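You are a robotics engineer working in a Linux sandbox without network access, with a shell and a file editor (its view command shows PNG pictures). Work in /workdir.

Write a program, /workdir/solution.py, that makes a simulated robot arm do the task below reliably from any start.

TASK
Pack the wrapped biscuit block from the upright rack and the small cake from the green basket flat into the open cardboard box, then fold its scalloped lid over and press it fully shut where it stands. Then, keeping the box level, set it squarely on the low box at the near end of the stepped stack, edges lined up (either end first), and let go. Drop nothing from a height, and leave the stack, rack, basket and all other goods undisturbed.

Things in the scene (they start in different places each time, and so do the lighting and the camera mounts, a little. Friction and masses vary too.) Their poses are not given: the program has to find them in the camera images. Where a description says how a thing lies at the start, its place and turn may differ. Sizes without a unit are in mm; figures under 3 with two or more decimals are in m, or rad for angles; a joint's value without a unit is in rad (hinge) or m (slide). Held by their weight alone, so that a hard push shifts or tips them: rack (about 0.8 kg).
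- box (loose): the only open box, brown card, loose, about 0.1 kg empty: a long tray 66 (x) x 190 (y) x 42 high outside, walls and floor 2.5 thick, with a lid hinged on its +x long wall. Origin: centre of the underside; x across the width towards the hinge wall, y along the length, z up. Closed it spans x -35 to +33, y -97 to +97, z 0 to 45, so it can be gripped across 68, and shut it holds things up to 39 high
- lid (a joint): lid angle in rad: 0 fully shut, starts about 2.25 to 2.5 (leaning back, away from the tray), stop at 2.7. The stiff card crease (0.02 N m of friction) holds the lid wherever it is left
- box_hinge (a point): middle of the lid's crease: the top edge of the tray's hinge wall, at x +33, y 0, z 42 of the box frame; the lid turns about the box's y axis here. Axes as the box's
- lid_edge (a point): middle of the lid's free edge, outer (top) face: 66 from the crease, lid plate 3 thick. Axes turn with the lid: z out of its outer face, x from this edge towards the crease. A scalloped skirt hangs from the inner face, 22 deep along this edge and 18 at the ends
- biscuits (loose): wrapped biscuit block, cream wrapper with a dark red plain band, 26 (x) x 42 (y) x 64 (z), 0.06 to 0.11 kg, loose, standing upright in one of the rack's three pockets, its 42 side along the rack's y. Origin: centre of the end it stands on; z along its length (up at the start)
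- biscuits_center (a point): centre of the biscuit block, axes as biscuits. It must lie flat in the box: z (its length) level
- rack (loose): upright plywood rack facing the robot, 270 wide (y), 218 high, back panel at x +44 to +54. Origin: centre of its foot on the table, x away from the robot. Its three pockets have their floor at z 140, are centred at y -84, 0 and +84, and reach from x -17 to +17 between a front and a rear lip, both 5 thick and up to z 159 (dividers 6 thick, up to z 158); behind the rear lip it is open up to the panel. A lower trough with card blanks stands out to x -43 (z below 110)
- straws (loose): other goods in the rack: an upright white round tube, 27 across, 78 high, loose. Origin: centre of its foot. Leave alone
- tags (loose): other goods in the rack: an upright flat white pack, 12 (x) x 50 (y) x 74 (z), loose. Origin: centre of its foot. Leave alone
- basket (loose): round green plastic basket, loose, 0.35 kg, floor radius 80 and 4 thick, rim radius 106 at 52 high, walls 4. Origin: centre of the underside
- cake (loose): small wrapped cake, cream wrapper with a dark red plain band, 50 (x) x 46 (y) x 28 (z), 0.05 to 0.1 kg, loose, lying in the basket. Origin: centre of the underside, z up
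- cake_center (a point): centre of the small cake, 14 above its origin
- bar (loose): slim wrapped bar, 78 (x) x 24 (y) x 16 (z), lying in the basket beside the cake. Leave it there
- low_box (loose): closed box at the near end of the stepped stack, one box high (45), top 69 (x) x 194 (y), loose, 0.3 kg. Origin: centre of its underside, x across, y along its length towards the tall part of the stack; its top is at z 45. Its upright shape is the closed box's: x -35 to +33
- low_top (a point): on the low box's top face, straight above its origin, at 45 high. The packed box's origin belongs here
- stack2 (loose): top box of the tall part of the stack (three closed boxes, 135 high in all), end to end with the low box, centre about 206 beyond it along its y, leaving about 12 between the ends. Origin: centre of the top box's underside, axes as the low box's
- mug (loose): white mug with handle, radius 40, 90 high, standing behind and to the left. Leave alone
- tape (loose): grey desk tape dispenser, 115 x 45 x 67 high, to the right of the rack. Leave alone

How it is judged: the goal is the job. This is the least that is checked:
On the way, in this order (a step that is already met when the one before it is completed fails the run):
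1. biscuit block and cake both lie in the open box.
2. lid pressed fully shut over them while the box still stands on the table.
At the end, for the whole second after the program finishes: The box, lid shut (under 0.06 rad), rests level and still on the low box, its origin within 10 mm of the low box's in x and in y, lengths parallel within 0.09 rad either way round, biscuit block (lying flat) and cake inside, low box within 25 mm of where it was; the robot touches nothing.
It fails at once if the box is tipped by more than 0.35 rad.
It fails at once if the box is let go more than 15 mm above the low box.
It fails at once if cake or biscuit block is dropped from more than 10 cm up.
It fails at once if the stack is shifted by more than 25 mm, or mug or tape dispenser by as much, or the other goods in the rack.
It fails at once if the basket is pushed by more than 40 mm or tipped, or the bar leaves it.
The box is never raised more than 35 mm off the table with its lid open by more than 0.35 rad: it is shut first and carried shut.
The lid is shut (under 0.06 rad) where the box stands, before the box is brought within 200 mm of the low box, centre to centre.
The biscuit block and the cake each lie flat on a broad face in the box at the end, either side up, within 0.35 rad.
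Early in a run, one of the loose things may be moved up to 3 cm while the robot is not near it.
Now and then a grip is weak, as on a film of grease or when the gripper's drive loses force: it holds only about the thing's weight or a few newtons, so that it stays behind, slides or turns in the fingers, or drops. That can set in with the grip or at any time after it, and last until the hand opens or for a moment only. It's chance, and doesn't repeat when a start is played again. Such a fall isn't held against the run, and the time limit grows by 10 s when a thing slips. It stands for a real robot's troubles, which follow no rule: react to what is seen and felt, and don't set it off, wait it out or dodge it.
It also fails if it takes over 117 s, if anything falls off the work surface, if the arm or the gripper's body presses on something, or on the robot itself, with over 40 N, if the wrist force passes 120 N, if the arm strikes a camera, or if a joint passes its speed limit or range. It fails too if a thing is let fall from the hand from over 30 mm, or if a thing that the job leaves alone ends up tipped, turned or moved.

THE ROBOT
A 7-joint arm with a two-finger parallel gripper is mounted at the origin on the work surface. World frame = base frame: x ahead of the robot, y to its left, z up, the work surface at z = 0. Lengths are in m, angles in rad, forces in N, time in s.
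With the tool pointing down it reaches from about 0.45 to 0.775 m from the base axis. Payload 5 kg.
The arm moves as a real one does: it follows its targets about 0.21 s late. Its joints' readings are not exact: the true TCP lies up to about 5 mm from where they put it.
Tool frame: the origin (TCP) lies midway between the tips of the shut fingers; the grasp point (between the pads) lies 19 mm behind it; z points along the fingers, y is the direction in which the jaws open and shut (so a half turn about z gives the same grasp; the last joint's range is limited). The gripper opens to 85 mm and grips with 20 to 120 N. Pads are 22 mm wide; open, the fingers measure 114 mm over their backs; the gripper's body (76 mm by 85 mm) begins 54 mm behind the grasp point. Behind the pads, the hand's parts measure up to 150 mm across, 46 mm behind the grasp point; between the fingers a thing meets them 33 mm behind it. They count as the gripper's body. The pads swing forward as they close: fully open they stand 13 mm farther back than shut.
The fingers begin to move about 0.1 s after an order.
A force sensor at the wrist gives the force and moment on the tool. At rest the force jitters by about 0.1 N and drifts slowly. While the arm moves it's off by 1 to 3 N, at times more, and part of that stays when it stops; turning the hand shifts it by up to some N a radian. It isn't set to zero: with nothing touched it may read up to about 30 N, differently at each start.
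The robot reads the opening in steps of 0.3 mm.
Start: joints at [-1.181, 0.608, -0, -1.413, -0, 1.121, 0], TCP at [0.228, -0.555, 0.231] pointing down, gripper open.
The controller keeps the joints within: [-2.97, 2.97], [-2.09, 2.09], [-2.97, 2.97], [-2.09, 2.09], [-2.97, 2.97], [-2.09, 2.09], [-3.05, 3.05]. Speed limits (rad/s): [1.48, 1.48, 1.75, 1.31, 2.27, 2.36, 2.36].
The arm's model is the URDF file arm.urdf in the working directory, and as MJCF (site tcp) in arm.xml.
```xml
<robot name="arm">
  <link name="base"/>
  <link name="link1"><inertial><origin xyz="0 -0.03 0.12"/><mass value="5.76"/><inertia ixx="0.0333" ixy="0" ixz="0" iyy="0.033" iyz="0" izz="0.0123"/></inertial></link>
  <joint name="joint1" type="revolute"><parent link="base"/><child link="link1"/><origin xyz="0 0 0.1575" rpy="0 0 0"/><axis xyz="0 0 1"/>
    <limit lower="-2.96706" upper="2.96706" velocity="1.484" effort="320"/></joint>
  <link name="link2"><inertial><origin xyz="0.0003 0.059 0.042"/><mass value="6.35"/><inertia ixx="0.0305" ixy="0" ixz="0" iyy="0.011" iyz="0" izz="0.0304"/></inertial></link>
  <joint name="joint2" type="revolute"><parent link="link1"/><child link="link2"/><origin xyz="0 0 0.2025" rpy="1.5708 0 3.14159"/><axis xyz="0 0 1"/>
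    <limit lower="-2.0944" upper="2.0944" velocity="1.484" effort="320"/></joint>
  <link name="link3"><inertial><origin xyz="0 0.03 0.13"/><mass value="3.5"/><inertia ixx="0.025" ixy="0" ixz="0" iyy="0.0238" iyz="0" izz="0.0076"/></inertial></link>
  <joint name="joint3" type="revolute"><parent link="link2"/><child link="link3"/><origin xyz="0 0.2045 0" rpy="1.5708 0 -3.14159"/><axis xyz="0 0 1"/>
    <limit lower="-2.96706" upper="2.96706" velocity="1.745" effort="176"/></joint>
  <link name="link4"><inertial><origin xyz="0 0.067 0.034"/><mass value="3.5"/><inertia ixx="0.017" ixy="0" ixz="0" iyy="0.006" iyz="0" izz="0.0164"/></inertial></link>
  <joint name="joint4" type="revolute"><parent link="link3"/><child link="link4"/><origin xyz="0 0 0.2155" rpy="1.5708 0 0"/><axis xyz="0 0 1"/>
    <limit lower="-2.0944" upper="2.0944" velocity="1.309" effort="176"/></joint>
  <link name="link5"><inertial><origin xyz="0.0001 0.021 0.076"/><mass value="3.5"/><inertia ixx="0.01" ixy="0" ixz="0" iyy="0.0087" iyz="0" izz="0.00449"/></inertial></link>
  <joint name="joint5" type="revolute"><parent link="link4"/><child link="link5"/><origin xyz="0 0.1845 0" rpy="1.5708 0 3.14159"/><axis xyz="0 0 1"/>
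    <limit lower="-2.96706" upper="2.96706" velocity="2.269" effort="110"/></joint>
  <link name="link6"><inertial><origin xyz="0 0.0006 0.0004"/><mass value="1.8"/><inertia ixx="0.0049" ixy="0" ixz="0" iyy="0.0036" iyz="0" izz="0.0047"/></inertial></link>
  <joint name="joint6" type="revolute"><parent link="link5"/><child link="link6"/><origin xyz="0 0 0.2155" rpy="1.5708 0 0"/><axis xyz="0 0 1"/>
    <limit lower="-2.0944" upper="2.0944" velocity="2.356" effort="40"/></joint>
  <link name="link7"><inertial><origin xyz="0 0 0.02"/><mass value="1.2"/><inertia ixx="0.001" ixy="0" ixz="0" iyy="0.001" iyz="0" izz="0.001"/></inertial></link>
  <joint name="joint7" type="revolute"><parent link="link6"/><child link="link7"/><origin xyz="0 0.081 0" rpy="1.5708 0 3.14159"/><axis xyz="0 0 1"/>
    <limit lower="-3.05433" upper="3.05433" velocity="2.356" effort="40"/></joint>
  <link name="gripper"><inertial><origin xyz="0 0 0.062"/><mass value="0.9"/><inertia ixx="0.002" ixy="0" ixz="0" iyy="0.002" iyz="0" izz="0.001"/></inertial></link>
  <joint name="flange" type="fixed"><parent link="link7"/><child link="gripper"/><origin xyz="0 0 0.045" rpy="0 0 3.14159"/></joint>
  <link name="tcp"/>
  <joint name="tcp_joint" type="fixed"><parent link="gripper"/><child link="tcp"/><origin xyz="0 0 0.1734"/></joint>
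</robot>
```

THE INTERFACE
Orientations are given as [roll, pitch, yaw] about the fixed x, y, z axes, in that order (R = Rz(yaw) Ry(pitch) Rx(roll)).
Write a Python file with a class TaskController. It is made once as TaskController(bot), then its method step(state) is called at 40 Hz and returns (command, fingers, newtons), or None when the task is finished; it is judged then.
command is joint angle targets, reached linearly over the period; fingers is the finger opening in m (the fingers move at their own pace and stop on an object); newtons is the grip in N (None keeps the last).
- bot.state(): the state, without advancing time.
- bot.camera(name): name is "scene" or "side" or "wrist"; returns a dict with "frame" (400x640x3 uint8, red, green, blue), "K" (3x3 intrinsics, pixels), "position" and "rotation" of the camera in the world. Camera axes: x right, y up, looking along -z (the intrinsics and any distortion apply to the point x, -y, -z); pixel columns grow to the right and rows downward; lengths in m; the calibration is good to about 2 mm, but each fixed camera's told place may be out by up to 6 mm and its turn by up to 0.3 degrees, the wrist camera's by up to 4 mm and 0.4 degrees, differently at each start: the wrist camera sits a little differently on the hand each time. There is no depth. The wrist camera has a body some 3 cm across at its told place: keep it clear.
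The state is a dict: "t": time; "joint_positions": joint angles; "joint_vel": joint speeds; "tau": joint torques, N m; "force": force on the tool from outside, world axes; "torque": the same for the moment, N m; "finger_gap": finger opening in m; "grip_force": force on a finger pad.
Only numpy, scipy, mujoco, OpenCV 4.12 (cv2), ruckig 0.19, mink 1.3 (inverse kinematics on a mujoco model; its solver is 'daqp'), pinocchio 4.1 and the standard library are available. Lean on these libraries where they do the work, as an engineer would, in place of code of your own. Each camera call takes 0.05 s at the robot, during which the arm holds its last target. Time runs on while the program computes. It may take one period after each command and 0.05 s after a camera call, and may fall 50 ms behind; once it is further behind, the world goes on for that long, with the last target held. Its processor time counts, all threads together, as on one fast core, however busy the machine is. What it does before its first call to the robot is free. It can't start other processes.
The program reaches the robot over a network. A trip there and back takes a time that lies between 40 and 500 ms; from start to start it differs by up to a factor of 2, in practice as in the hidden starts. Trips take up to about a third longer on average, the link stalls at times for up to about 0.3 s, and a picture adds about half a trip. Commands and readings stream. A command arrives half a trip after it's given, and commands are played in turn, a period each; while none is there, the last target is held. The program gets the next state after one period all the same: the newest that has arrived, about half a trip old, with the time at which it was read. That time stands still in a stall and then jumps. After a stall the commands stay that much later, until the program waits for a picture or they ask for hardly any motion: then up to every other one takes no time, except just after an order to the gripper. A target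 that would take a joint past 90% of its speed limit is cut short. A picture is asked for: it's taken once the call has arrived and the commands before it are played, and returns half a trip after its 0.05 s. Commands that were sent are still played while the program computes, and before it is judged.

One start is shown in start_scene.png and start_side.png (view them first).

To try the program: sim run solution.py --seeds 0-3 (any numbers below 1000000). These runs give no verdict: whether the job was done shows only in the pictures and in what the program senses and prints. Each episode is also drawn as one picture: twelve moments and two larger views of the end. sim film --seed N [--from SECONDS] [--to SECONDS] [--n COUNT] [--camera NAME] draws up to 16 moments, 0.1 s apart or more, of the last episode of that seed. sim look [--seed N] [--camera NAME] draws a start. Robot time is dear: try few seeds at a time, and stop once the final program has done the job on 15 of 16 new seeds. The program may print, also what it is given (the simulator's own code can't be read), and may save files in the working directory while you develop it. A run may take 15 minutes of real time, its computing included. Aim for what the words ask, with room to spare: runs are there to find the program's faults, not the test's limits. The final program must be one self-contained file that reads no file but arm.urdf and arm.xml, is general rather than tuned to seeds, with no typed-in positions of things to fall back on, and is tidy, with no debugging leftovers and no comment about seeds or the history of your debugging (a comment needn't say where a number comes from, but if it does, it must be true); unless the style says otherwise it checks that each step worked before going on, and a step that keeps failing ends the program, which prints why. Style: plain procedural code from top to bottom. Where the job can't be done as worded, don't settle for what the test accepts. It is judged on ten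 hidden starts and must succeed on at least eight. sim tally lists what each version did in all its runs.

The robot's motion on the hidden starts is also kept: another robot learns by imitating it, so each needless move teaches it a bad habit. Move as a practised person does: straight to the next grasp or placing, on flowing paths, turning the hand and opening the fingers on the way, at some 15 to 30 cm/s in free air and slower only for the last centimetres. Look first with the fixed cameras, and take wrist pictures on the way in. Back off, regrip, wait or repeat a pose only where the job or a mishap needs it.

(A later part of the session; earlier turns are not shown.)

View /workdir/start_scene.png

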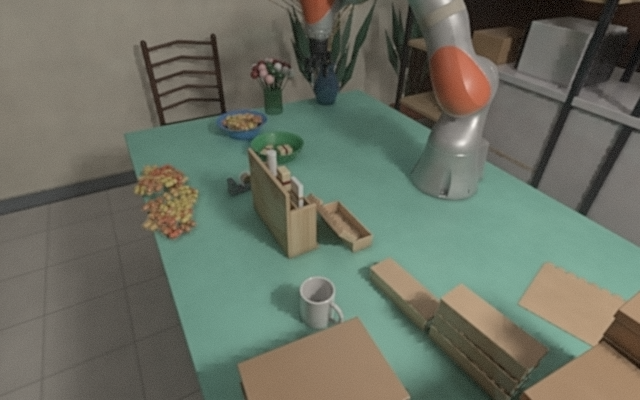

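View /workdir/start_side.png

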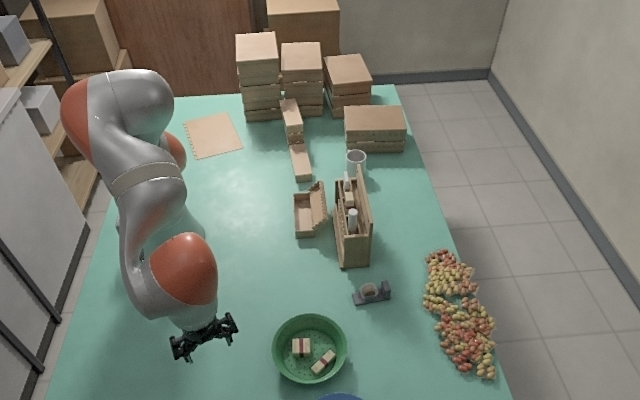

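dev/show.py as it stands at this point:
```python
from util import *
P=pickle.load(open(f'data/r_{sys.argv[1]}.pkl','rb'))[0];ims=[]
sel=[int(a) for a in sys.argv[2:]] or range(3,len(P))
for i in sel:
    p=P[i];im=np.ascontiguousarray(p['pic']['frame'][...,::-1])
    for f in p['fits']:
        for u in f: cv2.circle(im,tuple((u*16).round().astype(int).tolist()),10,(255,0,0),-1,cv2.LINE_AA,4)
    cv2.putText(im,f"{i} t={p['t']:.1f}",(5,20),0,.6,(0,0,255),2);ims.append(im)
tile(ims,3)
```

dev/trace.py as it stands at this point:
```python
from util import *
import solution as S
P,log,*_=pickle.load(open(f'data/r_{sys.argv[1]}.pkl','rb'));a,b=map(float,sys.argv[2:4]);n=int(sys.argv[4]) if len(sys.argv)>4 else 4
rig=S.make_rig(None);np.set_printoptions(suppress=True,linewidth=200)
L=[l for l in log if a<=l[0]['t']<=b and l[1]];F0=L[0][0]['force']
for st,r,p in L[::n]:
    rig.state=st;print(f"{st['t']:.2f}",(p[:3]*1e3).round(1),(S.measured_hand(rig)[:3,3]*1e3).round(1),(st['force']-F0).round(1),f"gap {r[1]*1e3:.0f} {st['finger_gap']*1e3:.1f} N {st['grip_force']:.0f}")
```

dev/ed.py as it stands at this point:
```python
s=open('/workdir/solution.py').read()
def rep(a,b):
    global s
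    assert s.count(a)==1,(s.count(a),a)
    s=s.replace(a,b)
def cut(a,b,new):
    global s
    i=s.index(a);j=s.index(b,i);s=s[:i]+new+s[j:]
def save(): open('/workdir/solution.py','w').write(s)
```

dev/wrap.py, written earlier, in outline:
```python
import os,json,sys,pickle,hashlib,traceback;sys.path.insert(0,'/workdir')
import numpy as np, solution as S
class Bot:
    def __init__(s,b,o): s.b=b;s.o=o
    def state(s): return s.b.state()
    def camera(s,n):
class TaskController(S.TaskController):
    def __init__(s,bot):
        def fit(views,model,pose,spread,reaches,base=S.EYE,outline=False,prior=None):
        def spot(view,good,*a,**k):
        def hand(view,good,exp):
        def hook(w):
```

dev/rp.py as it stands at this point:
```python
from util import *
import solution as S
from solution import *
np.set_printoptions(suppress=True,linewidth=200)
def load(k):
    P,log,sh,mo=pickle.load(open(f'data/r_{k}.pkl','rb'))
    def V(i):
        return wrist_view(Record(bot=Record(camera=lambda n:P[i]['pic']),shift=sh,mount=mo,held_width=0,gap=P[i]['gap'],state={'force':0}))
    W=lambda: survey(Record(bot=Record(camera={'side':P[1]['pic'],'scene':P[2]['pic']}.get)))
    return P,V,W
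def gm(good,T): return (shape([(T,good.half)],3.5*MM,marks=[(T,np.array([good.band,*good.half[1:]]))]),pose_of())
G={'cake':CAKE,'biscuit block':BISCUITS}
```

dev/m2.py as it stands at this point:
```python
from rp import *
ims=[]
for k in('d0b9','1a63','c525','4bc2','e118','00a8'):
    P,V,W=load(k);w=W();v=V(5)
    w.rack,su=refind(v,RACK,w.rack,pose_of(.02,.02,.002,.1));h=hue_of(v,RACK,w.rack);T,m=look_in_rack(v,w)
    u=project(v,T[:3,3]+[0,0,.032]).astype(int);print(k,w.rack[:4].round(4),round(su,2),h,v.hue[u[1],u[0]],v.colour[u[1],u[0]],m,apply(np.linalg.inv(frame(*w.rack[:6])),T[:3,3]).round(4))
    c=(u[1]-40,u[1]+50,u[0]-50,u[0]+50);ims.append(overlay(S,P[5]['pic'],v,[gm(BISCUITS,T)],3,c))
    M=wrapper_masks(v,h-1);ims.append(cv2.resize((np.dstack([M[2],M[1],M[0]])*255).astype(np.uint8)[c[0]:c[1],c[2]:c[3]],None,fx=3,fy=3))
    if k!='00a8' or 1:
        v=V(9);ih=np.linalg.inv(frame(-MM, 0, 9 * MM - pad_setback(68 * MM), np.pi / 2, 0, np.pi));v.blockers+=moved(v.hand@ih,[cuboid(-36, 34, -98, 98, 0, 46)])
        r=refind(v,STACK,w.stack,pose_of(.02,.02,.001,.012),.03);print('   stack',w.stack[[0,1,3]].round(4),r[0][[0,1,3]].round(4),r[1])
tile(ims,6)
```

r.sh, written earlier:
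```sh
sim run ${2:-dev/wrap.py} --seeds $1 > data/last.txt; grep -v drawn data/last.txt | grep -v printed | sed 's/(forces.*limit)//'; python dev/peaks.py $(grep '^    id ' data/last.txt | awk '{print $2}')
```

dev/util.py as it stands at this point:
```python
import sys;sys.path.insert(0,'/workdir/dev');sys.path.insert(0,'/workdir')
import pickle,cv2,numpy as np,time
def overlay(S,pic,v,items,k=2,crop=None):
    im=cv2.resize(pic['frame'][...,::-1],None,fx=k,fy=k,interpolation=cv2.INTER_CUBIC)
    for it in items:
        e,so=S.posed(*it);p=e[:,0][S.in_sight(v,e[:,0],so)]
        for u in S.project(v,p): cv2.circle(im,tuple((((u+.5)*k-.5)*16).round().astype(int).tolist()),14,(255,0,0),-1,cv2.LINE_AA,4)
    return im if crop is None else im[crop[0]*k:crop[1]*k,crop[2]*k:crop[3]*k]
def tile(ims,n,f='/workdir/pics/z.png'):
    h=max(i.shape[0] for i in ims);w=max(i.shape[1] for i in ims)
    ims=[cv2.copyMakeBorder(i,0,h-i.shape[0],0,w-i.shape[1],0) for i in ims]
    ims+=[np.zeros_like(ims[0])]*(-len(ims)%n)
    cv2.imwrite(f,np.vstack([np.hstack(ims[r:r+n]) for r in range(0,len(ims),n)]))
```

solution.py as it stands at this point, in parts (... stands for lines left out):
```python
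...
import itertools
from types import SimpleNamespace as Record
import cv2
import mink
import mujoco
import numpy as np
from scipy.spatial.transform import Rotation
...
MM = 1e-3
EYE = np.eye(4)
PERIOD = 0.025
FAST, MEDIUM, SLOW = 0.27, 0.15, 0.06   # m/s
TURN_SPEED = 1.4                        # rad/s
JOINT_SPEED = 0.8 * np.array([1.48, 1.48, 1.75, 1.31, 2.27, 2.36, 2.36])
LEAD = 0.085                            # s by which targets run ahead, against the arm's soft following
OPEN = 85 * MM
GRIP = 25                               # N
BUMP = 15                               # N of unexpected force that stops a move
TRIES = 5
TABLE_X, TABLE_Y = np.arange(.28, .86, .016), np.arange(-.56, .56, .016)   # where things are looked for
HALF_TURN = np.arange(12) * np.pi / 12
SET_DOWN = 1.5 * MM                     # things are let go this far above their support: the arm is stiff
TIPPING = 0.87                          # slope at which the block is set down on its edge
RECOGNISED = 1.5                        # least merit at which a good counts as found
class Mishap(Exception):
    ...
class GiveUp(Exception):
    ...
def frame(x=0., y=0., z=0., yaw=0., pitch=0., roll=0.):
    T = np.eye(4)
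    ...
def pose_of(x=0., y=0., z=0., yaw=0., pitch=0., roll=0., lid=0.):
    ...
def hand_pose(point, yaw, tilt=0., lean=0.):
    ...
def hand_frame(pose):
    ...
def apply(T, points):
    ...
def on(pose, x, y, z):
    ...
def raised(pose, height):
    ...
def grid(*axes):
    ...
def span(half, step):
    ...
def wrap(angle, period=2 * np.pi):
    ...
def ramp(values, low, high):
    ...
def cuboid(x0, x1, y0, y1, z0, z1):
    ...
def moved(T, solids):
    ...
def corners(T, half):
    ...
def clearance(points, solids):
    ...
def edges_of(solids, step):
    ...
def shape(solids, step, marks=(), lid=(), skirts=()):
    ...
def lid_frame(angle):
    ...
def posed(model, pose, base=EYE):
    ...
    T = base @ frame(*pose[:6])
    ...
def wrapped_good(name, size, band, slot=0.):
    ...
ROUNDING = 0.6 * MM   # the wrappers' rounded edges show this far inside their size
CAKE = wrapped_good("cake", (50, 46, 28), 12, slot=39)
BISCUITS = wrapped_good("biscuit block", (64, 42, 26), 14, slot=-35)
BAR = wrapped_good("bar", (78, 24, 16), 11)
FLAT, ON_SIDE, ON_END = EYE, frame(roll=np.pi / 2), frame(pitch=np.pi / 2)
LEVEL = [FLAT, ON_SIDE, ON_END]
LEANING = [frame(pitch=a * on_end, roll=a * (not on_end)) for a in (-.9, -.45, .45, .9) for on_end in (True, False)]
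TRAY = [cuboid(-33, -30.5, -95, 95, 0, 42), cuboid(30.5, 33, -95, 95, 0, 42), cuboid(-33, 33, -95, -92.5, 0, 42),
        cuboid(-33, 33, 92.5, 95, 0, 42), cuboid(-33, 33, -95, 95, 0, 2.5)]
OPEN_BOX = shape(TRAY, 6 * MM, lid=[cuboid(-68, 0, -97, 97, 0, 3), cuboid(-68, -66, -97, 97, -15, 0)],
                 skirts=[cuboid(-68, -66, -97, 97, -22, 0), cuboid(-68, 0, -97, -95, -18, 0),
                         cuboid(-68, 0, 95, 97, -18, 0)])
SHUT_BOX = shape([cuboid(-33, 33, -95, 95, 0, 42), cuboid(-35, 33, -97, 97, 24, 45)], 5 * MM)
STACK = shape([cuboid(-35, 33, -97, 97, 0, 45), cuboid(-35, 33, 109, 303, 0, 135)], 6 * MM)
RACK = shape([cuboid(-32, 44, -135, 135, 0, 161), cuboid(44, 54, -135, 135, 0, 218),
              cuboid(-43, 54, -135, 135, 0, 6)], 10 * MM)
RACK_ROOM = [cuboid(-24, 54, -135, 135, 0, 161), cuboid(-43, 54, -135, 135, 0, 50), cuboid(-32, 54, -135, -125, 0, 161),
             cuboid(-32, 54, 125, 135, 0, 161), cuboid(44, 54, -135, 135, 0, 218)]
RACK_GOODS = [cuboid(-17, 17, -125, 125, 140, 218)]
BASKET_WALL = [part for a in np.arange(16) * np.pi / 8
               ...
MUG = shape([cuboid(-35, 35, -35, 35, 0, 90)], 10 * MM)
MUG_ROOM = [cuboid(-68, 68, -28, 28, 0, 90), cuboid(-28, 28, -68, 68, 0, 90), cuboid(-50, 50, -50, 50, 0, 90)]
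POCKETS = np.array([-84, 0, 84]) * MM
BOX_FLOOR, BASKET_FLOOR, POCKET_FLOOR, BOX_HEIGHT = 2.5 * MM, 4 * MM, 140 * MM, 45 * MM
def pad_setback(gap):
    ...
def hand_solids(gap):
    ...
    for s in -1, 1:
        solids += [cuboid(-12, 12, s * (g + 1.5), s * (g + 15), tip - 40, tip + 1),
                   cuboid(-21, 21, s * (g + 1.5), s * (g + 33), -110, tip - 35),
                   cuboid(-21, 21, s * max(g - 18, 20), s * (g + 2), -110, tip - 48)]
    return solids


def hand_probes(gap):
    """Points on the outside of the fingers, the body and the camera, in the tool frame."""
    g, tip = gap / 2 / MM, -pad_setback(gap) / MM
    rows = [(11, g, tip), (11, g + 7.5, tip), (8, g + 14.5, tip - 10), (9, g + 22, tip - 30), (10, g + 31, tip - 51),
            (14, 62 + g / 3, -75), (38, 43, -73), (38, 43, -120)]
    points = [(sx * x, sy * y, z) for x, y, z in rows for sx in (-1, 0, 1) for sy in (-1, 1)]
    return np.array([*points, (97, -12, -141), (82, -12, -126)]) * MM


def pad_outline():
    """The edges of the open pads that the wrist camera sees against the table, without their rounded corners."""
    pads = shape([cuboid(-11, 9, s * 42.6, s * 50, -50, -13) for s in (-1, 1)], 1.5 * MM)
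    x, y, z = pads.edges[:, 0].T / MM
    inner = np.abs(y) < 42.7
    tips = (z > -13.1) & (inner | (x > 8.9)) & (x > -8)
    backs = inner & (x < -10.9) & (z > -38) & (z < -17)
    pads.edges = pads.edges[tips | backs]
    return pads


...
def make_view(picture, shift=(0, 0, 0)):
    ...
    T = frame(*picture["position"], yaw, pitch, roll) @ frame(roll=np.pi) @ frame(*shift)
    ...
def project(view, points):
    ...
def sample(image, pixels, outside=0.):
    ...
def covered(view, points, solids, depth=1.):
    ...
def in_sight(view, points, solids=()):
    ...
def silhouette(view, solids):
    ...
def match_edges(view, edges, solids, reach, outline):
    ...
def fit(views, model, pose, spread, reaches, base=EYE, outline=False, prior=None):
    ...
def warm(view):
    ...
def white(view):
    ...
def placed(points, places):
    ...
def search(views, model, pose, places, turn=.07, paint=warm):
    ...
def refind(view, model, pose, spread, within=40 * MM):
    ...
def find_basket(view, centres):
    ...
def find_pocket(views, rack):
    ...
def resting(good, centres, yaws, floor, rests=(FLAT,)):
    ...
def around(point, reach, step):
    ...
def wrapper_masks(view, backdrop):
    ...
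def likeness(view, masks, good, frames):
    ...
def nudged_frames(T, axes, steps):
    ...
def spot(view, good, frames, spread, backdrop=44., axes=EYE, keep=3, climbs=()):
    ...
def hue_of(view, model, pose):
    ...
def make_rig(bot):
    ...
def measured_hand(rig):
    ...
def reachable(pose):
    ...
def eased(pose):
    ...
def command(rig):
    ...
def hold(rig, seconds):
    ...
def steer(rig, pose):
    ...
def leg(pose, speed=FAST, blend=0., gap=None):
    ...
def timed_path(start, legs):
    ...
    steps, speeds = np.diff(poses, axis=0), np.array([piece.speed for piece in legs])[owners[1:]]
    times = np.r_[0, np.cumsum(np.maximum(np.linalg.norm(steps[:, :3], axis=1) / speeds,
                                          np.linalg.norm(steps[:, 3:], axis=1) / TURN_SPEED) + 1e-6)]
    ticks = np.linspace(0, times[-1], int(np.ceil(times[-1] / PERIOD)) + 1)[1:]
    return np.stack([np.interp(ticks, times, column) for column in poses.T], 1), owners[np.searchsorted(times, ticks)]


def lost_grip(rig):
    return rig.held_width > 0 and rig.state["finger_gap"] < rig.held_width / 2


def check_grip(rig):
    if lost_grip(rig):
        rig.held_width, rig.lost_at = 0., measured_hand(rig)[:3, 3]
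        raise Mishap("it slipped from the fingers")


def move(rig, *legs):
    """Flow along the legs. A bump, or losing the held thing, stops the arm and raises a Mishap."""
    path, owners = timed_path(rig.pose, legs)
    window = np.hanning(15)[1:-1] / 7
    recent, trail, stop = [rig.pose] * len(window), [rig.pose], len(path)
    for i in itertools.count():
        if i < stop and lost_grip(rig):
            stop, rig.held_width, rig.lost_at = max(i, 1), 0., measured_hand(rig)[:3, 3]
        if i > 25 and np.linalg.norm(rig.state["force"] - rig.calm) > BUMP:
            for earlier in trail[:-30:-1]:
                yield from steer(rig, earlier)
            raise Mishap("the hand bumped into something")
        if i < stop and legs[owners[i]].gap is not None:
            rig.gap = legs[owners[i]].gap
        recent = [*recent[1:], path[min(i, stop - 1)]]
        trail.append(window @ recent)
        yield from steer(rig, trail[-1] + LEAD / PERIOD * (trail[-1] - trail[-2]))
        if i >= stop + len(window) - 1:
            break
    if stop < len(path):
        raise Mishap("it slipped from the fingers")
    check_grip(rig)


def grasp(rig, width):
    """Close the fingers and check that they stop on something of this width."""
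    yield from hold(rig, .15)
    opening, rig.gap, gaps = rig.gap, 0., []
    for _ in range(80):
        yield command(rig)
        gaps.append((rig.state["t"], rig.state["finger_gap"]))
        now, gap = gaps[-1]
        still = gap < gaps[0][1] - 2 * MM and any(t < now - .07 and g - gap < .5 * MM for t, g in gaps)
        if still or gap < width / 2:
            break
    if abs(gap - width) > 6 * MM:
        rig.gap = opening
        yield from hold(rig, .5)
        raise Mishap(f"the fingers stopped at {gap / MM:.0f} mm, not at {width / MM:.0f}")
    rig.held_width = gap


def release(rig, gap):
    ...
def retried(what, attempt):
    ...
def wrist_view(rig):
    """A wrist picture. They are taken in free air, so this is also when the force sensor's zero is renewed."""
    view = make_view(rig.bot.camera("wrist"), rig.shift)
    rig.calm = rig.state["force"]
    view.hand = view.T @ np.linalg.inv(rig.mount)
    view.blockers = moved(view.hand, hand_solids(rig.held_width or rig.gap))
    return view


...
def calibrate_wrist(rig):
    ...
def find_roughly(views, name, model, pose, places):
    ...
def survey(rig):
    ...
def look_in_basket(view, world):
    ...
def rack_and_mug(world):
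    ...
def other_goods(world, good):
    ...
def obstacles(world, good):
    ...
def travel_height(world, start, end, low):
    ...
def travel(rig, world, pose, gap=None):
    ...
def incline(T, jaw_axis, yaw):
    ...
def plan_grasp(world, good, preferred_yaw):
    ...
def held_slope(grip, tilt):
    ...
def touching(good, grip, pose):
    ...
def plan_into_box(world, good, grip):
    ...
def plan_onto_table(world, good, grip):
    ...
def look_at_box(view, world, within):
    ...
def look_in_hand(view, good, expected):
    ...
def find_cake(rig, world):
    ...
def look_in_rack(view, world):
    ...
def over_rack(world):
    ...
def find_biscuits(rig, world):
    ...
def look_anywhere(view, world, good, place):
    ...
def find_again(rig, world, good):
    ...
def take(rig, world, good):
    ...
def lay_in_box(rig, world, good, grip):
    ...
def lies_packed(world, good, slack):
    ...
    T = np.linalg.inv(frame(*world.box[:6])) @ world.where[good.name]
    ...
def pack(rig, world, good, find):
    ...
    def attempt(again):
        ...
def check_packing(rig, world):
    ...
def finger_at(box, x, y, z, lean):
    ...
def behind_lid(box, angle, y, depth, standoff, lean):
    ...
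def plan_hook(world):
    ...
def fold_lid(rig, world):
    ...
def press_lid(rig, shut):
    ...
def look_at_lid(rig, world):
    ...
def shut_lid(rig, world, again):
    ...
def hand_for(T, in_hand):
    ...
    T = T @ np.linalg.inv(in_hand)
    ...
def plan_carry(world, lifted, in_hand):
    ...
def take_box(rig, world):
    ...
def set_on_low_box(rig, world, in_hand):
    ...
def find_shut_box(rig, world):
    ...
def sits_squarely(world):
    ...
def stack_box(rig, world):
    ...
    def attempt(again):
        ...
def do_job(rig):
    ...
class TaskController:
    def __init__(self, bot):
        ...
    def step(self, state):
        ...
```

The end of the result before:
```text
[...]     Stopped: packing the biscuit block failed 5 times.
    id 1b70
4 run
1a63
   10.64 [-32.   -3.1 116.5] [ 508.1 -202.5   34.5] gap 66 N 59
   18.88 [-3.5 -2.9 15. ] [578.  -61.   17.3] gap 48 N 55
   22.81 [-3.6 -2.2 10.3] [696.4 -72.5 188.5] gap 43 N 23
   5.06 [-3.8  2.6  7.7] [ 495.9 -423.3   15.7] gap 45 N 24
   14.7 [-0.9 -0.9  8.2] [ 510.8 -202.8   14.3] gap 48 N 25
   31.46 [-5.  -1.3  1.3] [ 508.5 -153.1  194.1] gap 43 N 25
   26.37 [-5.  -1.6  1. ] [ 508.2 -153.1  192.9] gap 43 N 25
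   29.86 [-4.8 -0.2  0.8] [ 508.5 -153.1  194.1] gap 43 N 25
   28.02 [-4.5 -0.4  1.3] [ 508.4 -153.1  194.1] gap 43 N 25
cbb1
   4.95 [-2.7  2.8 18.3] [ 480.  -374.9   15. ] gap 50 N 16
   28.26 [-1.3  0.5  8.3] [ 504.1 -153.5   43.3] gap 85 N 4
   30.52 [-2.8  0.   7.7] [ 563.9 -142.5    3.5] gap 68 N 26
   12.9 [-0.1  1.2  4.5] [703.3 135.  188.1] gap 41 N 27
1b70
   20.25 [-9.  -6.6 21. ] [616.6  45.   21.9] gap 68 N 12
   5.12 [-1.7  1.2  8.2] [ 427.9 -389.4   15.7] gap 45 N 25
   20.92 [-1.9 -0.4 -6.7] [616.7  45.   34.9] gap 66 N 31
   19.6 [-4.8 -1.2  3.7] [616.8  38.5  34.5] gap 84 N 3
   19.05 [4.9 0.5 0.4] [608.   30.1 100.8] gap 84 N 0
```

```bash
cd /workdir; python dev/show.py 1a63 4 5 6 7 8 10; cp pics/z.png pics/z2.png; python dev/show.py 1b70 6 7 8; python dev/trace.py 1a63 5.8 7.6 4;  python dev/trace.py 1a63 9.8 11.2 3; sim film --seed 2 --from 7.7 --to 9 --n 8 --camera wrist
```

View /workdir/pics/z2.png

View /workdir/pics/z.png

```text
5.82 [ 498.9 -368.   141.9] [ 496.1 -423.1   55.4] [0. 0. 0.] gap 0 45.1 N 33
5.92 [ 500.5 -339.8  141.8] [ 496.5 -421.    80.4] [ 0.3 -0.7  1.3] gap 0 45.1 N 33
6.02 [ 502.  -312.6  140.3] [ 497.1 -413.2  104.7] [-0.3 -0.6  2.1] gap 0 45.1 N 33
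6.10 [ 503.5 -285.7  140. ] [ 498.  -400.3  121. ] [ 0.2 -0.   2.8] gap 0 45.1 N 33
6.22 [ 504.9 -258.8  140. ] [ 499.6 -374.3  134.4] [-0.5 -1.4  2.6] gap 0 45.1 N 33
6.32 [ 506.4 -232.   140. ] [ 501.1 -348.5  138.6] [-1.3 -0.1  2.1] gap 49 45.1 N 33
6.42 [ 507.9 -205.1  140. ] [ 502.6 -321.9  139.7] [-1.5  1.3 -0.1] gap 49 45.1 N 33
6.51 [ 509.3 -178.2  140. ] [ 504.  -297.3  139.9] [-2.   0.3  0.1] gap 49 45.1 N 33
6.62 [ 510.8 -151.4  140. ] [ 505.5 -268.2  140. ] [-0.4  1.2  0.5] gap 49 45.1 N 33
6.72 [ 512.3 -124.5  140. ] [ 507.  -241.3  140. ] [0.6 0.2 2. ] gap 0 49.5 N 0
6.81 [513.7 -97.9 140. ] [ 508.3 -216.7  140. ] [0.2 0.  0.9] gap 0 49.5 N 0
6.92 [514.6 -81.5 140. ] [ 509.9 -187.6  140. ] [-1.4  1.1  2. ] gap 0 49.5 N 0
7.01 [514.5 -83.7 140. ] [ 511.2 -163.   140. ] [-0.4  0.6  1.7] gap 0 49.5 N 0
7.12 [514.3 -86.9 140. ] [ 512.8 -133.9  140. ] [-0.5  1.9  1.7] gap 0 37.5 N 0
9.82 [ 507.4 -204.    79.5] [ 499.7 -127.4  135.4] [0. 0. 0.] gap 66 66.0 N 0
9.89 [ 507.3 -202.8   68.6] [ 501.6 -143.5  129.7] [-1.6 -0.5  0.1] gap 66 66.0 N 0
9.97 [ 507.2 -202.2   57.4] [ 503.6 -160.5  123.2] [-2.2 -0.5 -0.2] gap 66 66.0 N 0
10.04 [ 507.2 -202.    46.4] [ 505.4 -176.5  115.2] [-0.5 -1.2  0.4] gap 66 66.0 N 0
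10.12 [ 507.2 -202.    35.6] [ 506.5 -188.7  105.6] [ 0.4 -2.7 -0.5] gap 66 66.0 N 0
10.19 [ 507.5 -202.    27.7] [ 507.1 -196.1   95.2] [-0.9 -1.1  0.5] gap 66 66.0 N 0
10.27 [ 508.1 -202.1   23.5] [ 507.3 -199.6   84.5] [-1.3 -1.8 -0.2] gap 66 66.0 N 0
10.34 [ 508.9 -202.2   20.4] [ 507.4 -201.1   73.6] [-0.6 -1.5 -0.4] gap 66 66.0 N 0
10.40 [ 509.5 -202.3   16.3] [ 507.5 -201.6   65.1] [-0.8 -0.5  0.4] gap 66 66.0 N 0
10.49 [ 510.1 -202.4   12.1] [ 507.5 -201.8   51.7] [-0.1 -1.5 -0.1] gap 66 66.0 N 0
10.56 [ 510.4 -202.4    9.9] [ 507.5 -201.9   42.8] [-0.1 -1.  -0.3] gap 66 66.0 N 0
10.64 [ 509.9 -202.4   13.4] [ 508.1 -202.5   34.5] [-32.4  -4.3 116.5] gap 66 66.0 N 59
10.71 [ 509.4 -202.3   16.9] [ 508.5 -202.6   29.2] [-0.8 -0.4 -1.2] gap 66 66.0 N 0
10.78 [ 508.8 -202.2   21.2] [ 508.7 -202.2   23.7] [-1.3 -2.3  0.6] gap 66 66.0 N 0
10.87 [ 508.2 -202.1   25.6] [ 509.3 -202.4   18.7] [-1.  -2.3  0.7] gap 66 66.0 N 1
10.93 [ 507.6 -202.    30.7] [ 509.7 -202.4   15.3] [-0.2 -2.4 -0.5] gap 66 66.0 N 0
11.00 [ 507.3 -202.    38.1] [ 509.8 -202.4   13.7] [-0.2 -2.1 -0.2] gap 66 66.0 N 1
11.08 [ 507.2 -202.    47.9] [ 509.7 -202.4   14.3] [-0.3 -1.6 -1.3] gap 66 66.0 N 0
11.16 [ 507.2 -202.    58.9] [ 509.4 -202.3   16.6] [-0.9 -1.  -1. ] gap 66 66.0 N 0
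picture: /workdir/pics/part_0_2.png
```

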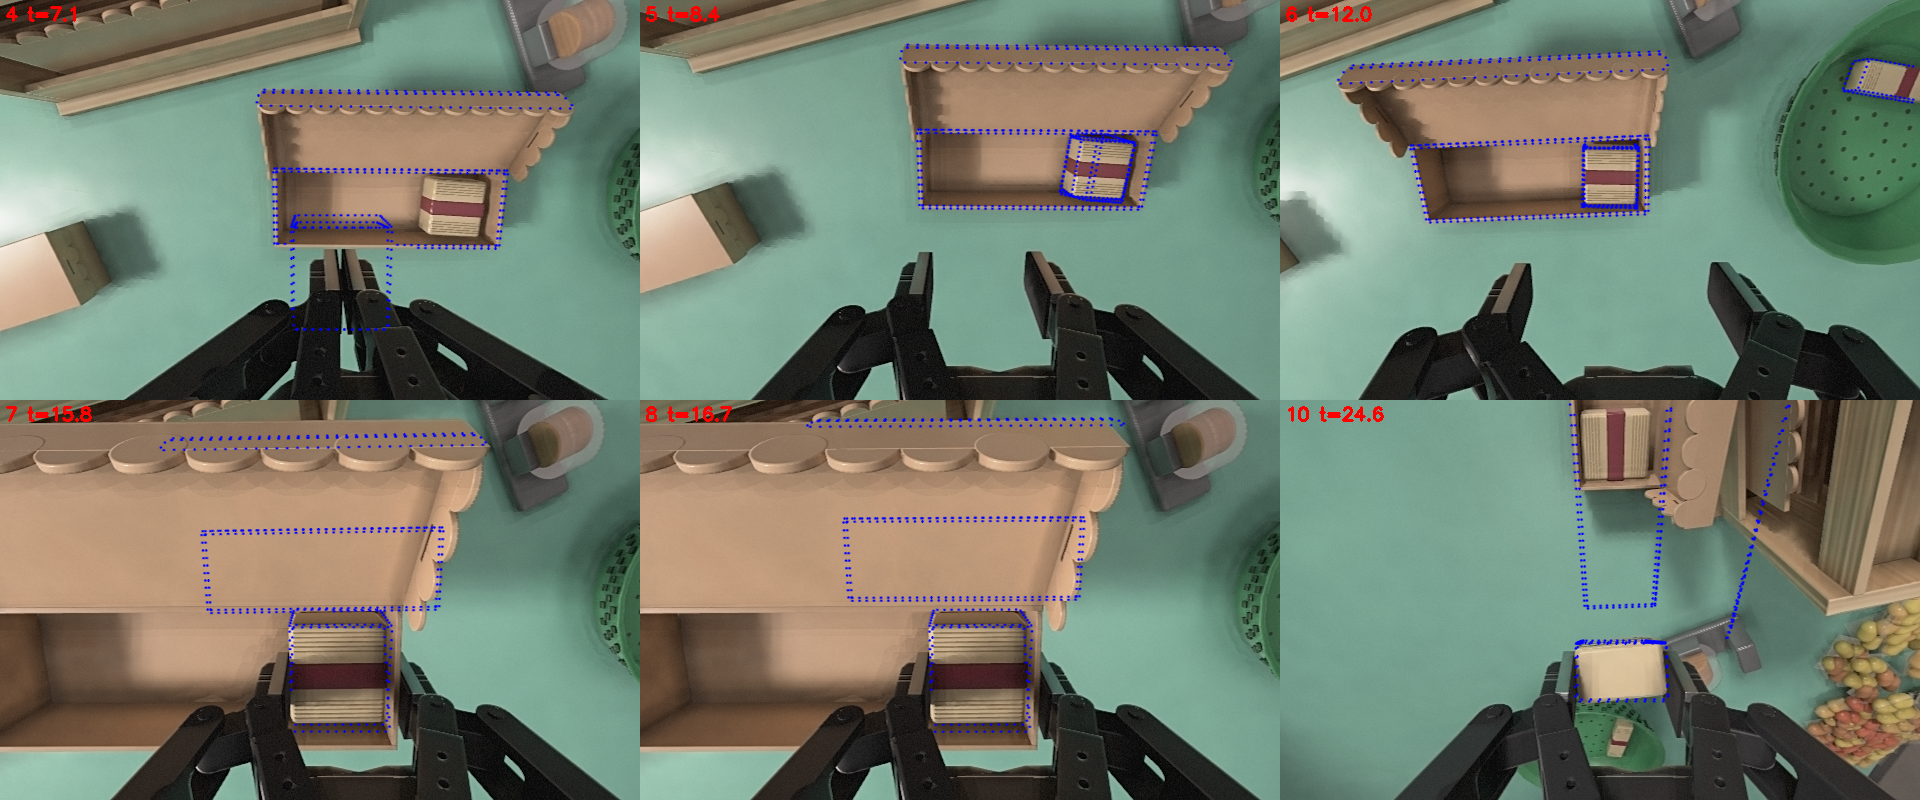

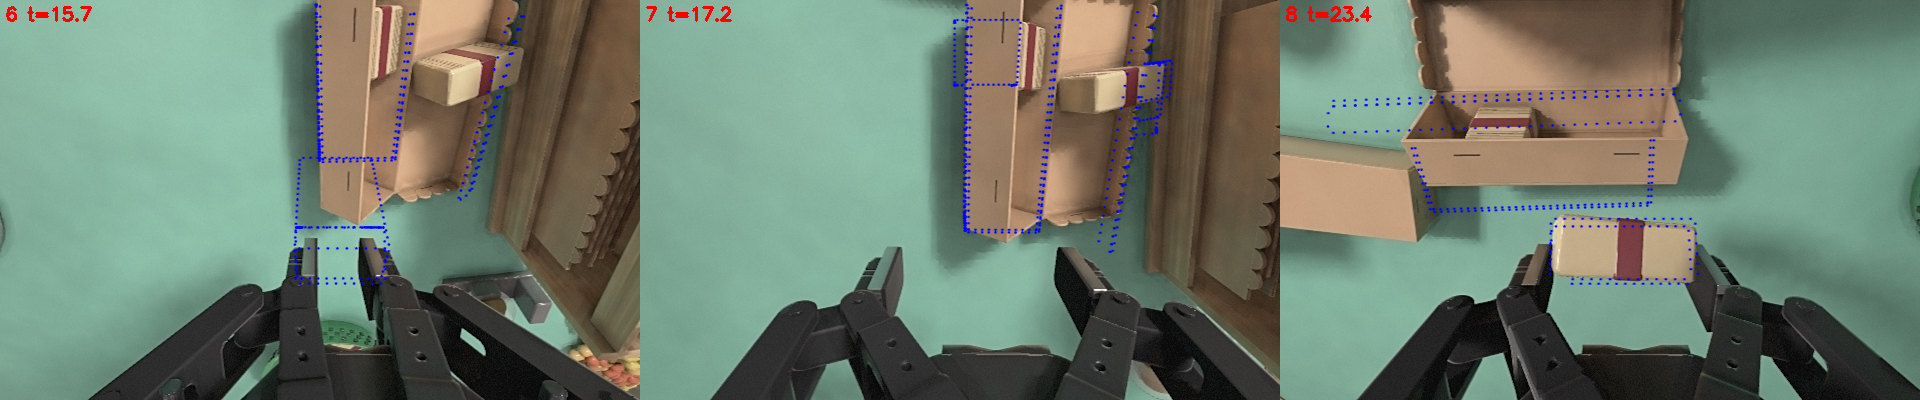

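```bash
cd /workdir; python - <<'E'
import sys;sys.path.insert(0,'dev')
from ed import *
cut("def hand_probes","def pad_outline",'''def hand_probes(gap):
    """Points on the outside of the fingers, the body and the camera, in the tool frame."""
    g, tip = gap / 2 / MM, -pad_setback(gap) / MM
    profile = np.array([(11, g, tip - 25), (11, g, tip), (11, g + 7.5, tip), (8, g + 14.5, tip - 10), (9, g + 22, tip - 30),
                        (10, g + 31, tip - 51), (14, 62 + g / 3, -75), (38, 43, -73), (38, 43, -120)])
    side = np.linspace(profile[:-1], profile[1:], 5).reshape(-1, 3)
    points = [side * [sx, sy, 1] for sx in (-1, 0, 1) for sy in (-1, 1)]
    return np.vstack([*points, (97, -12, -141), (82, -12, -126)]) * MM


''')
cut("def lost_grip","def grasp",'''def lost_grip(rig):
    return rig.held_width > 0 and rig.state["finger_gap"] < rig.gap + .5 * MM and rig.state["grip_force"] < 1


def check_grip(rig):
    if lost_grip(rig):
        rig.held_width, rig.lost_at = 0., measured_hand(rig)[:3, 3]
        raise Mishap("it slipped from the fingers")


def move(rig, *legs):
    """Flow along the legs. A bump, or losing the held thing, stops the arm and raises a Mishap."""
    path, owners = timed_path(rig.pose, legs)
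    window = np.hanning(15)[1:-1] / 7
    recent, trail = [rig.pose] * len(window), [rig.pose]

    def advance(pose):
        recent[:] = *recent[1:], pose
        trail.append(window @ recent)
        yield from steer(rig, trail[-1] + LEAD / PERIOD * (trail[-1] - trail[-2]))

    try:
        for i in np.minimum(np.arange(len(path) + len(window)), len(path) - 1):
            check_grip(rig)
            if len(trail) > 25 and np.linalg.norm(rig.state["force"] - rig.calm) > BUMP:
                raise Mishap("the hand bumped into something")
            if legs[owners[i]].gap is not None:
                rig.gap = legs[owners[i]].gap
            yield from advance(path[i])
    except Mishap:
        # The arm lags behind its targets, so on the way down only turning back at once spares what lies below.
        if rig.held_width or trail[-1][2] < trail[max(-20, -len(trail))][2] - 3 * MM:
            back = trail[max(-22, -len(trail))]
            recent[:], trail = [back] * len(window), [trail[-1]]
            for pose in np.linspace(trail[-1], back, 14):
                yield from steer(rig, pose)
        else:
            for _ in window:
                yield from advance(recent[-1])
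        raise


''')
rep("            recent[:], trail = [back] * len(window), [trail[-1]]\n","")
rep("    rig.held_width = gap\n","""    # A target just inside the thing keeps the fingers from shutting over it, should it fall.
    rig.held_width, rig.gap = gap, gap - SQUEEZE
""")
rep("BUMP = ","SQUEEZE = 3 * MM\nBUMP = ")
rep("    rig.calm = rig.state[\"force\"]\n    view.hand","    rig.state = rig.bot.state()\n    rig.calm = rig.state[\"force\"]\n    check_grip(rig)\n    view.hand")
save()
E
echo '{"00a8":[[1,2.3,0.2]]}' > dev/inject.json; cat > dev/short.py <<'E'
import sys;sys.path.insert(0,'/workdir/dev')
import wrap
class TaskController(wrap.TaskController):
    def step(s,st):
        if st['t']>11: s.job=iter(())
        return super().step(st)
E
bash dev/r.sh 2 dev/short.py; python dev/trace.py 00a8 4.6 10 5
```

```text
seed 2: ran (12.58 s, 0.88 s of it while the program computed)
  peaks : {'wrist_N': 5.99, 'joint_speed': 0.46}
      3.0 cake [ 376.1 -389.2   17.9] up [0. 0. 1.] merit 2.84
       in hand d [0. 0. 0.] turn [0. 0. 0.]
      7.4 OPEN_BOX [ 559.1 -126.7    0. ] [-0.391  0.     0.     2.38 ] 0.80
       INJECT 7.775 [572. -91. 102.]
    While packing the cake: it slipped from the fingers.
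      9.8 OPEN_BOX [ 554.  -124.5    0.3] [-0.344  0.     0.     2.403] 0.90
      9.8 cake [572.  -86.5  11.3] up [0.   0.01 1.  ] merit 2.52
      9.8 cake [574.2 -86.4  26.6] up [0.07 0.29 0.95] merit 2.72
      9.8 cake [574.6 -86.6  28. ] up [0.06 0.29 0.95] merit 2.67
      9.8 cake [686.  -11.4 169. ] up [-0.95  0.19  0.26] merit 1.02
    id 00a8
1 run
00a8
   4.88 [-0.9  1.5  7.8] [ 376.4 -389.5   15. ] gap 50 N 25
4.62 [ 376.4 -389.5   14.9] [ 376.3 -389.5   15. ] [0. 0. 0.] gap 0 69.8 N 0
4.74 [ 376.4 -389.5   14.9] [ 376.4 -389.5   14.9] [-0.1 -0.1 -0.1] gap 0 65.4 N 0
4.88 [ 376.4 -389.5   14.9] [ 376.4 -389.5   15. ] [-1.2  1.4  7.7] gap 0 49.5 N 25
4.99 [ 376.4 -389.5   16.5] [ 376.4 -389.5   15. ] [-1.3  1.4  5.7] gap 47 49.5 N 25
5.12 [ 376.4 -389.5   33.3] [ 376.4 -389.5   15. ] [-1.2  1.3  5.9] gap 47 49.5 N 25
5.24 [ 376.4 -389.4   66. ] [ 376.4 -389.5   15. ] [-1.3  1.4  5.7] gap 47 49.5 N 25
5.37 [ 378.4 -386.3  101.1] [ 376.3 -389.5   15.7] [-0.2  0.2 -1.7] gap 47 49.5 N 26
5.49 [ 387.6 -371.6  128.9] [ 376.2 -389.4   23.6] [-0.8  0.2 -2.8] gap 47 49.5 N 26
5.60 [ 404.5 -344.6  141.7] [ 376.4 -389.5   41.3] [-0.6  0.9 -1.9] gap 47 49.5 N 26
5.74 [ 423.  -315.1  141.5] [ 377.7 -388.6   74.8] [ 0.1 -1.7 -0.4] gap 47 49.5 N 26
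5.88 [ 440.9 -286.6  140.1] [ 383.3 -380.2  106.8] [-0.7 -3.2  0.8] gap 47 49.5 N 26
5.99 [ 458.6 -258.4  140. ] [ 394.2 -363.1  127. ] [-0.9 -1.   0.4] gap 47 49.5 N 26
6.12 [ 476.3 -230.1  140. ] [ 411.3 -335.9  137.2] [-0.3 -0.5  0.5] gap 47 49.5 N 26
6.24 [ 494.  -201.9  140. ] [ 427.5 -310.1  139.4] [-0.9 -0.8 -0.4] gap 47 49.5 N 26
6.36 [ 511.7 -173.7  140. ] [ 443.8 -283.8  139.8] [-1.2  1.1 -0.9] gap 47 49.5 N 26
6.48 [ 529.4 -145.4  140. ] [ 461.5 -255.6  139.9] [ 0.3  0.9 -0. ] gap 47 49.5 N 26
6.61 [ 547.1 -117.2  140. ] [ 478.7 -228.1  140. ] [-0.4 -1.1 -2.1] gap 47 49.5 N 26
6.74 [563.3 -91.4 140. ] [ 497.1 -198.8  140. ] [ 1.2 -0.  -1.2] gap 47 49.5 N 26
6.88 [565.9 -87.3 140. ] [ 515.8 -169.1  140. ] [ 0.3 -0.5  1.1] gap 47 49.5 N 26
7.00 [563.4 -91.2 140. ] [ 533.4 -141.   140. ] [ 0.9 -0.3 -0.8] gap 47 49.5 N 26
7.70 [565.7 -91.1 129.6] [563.4 -91.2 140. ] [-0.3  0.3 -0.9] gap 47 49.5 N 26
7.80 [572.9 -90.8  94.1] [563.4 -91.2 140. ] [-0.4  0.1 -0.8] gap 54 49.5 N 26
7.94 [575.2 -90.8  70.1] [563.4 -91.2 139.9] [-0.4  0.  -0.6] gap 54 49.5 N 26
8.04 [574.6 -90.8  53.8] [564.  -91.2 137.9] [-0.9  0.5  1.5] gap 47 49.5 N 26
8.20 [574.4 -90.8  36. ] [569.1 -91.2 115.9] [-0.  -0.4  1.2] gap 47 53.3 N 0
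8.32 [574.4 -90.8  26. ] [572.8 -91.   91.9] [ 0.2  0.4 -0.9] gap 47 53.7 N 0
8.45 [574.2 -90.8  34. ] [574.3 -90.9  69.5] [ 0.9 -0.9 -0.7] gap 47 46.4 N 0
8.57 [572.9 -90.8  62.3] [574.6 -90.9  52.1] [ 0.2 -0.3 -1.1] gap 47 46.4 N 0
8.69 [571.6 -90.9  90.7] [574.5 -90.8  37. ] [ 0.  -0.3 -1.3] gap 47 46.4 N 0
8.82 [571.1 -90.9 104.8] [574.  -90.8  31.5] [-0.  -0.3 -3.2] gap 47 46.4 N 0
8.94 [569.4 -90.1 132. ] [573.6 -90.8  44.8] [-0.6  0.2 -1.9] gap 85 46.4 N 0
9.06 [558.1 -84.8 155.2] [573.  -91.   66.3] [-0.  -0.6 -0.1] gap 85 46.4 N 0
9.19 [553.3 -82.6 151.3] [572.2 -91.   89.9] [ 0.3  0.4 -0.6] gap 85 46.4 N 0
9.32 [555.5 -83.6 150. ] [570.7 -90.7 112. ] [-0.   0.4 -1.2] gap 85 56.1 N 0
```

```bash
cd /workdir; cat > dev/m2.py <<'E'
from rp import *
P,V,W=load('00a8');p=P[5];ims=[]
v=V(5)
for f in [[]]+p['fits'][2:5]:
    im=cv2.resize(p['pic']['frame'][...,::-1],None,fx=4,fy=4,interpolation=cv2.INTER_CUBIC)
    for u in f: cv2.circle(im,tuple(((u+.5)*4).astype(int).tolist()),2,(255,0,0),-1)
    u=(project(v,np.array([.573,-.086,.03]))*4).astype(int);ims.append(im[u[1]-230:u[1]+230,u[0]-230:u[0]+230])
tile(ims,4)
E
python dev/m2.py
```

View /workdir/pics/z.png

```text
Traceback (most recent call last):
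  File "/workdir/dev/m2.py", line 3, in <module>
    v=V(5)
  File "/workdir/dev/rp.py", line 8, in V
    return wrist_view(Record(bot=Record(camera=lambda n:P[i]['pic']),shift=sh,mount=mo,held_width=0,gap=P[i]['gap'],state={'force':0}))
  File "/workdir/solution.py", line 656, in wrist_view
    rig.state = rig.bot.state()
                ^^^^^^^^^^^^^
AttributeError: 'types.SimpleNamespace' object has no attribute 'state'
```

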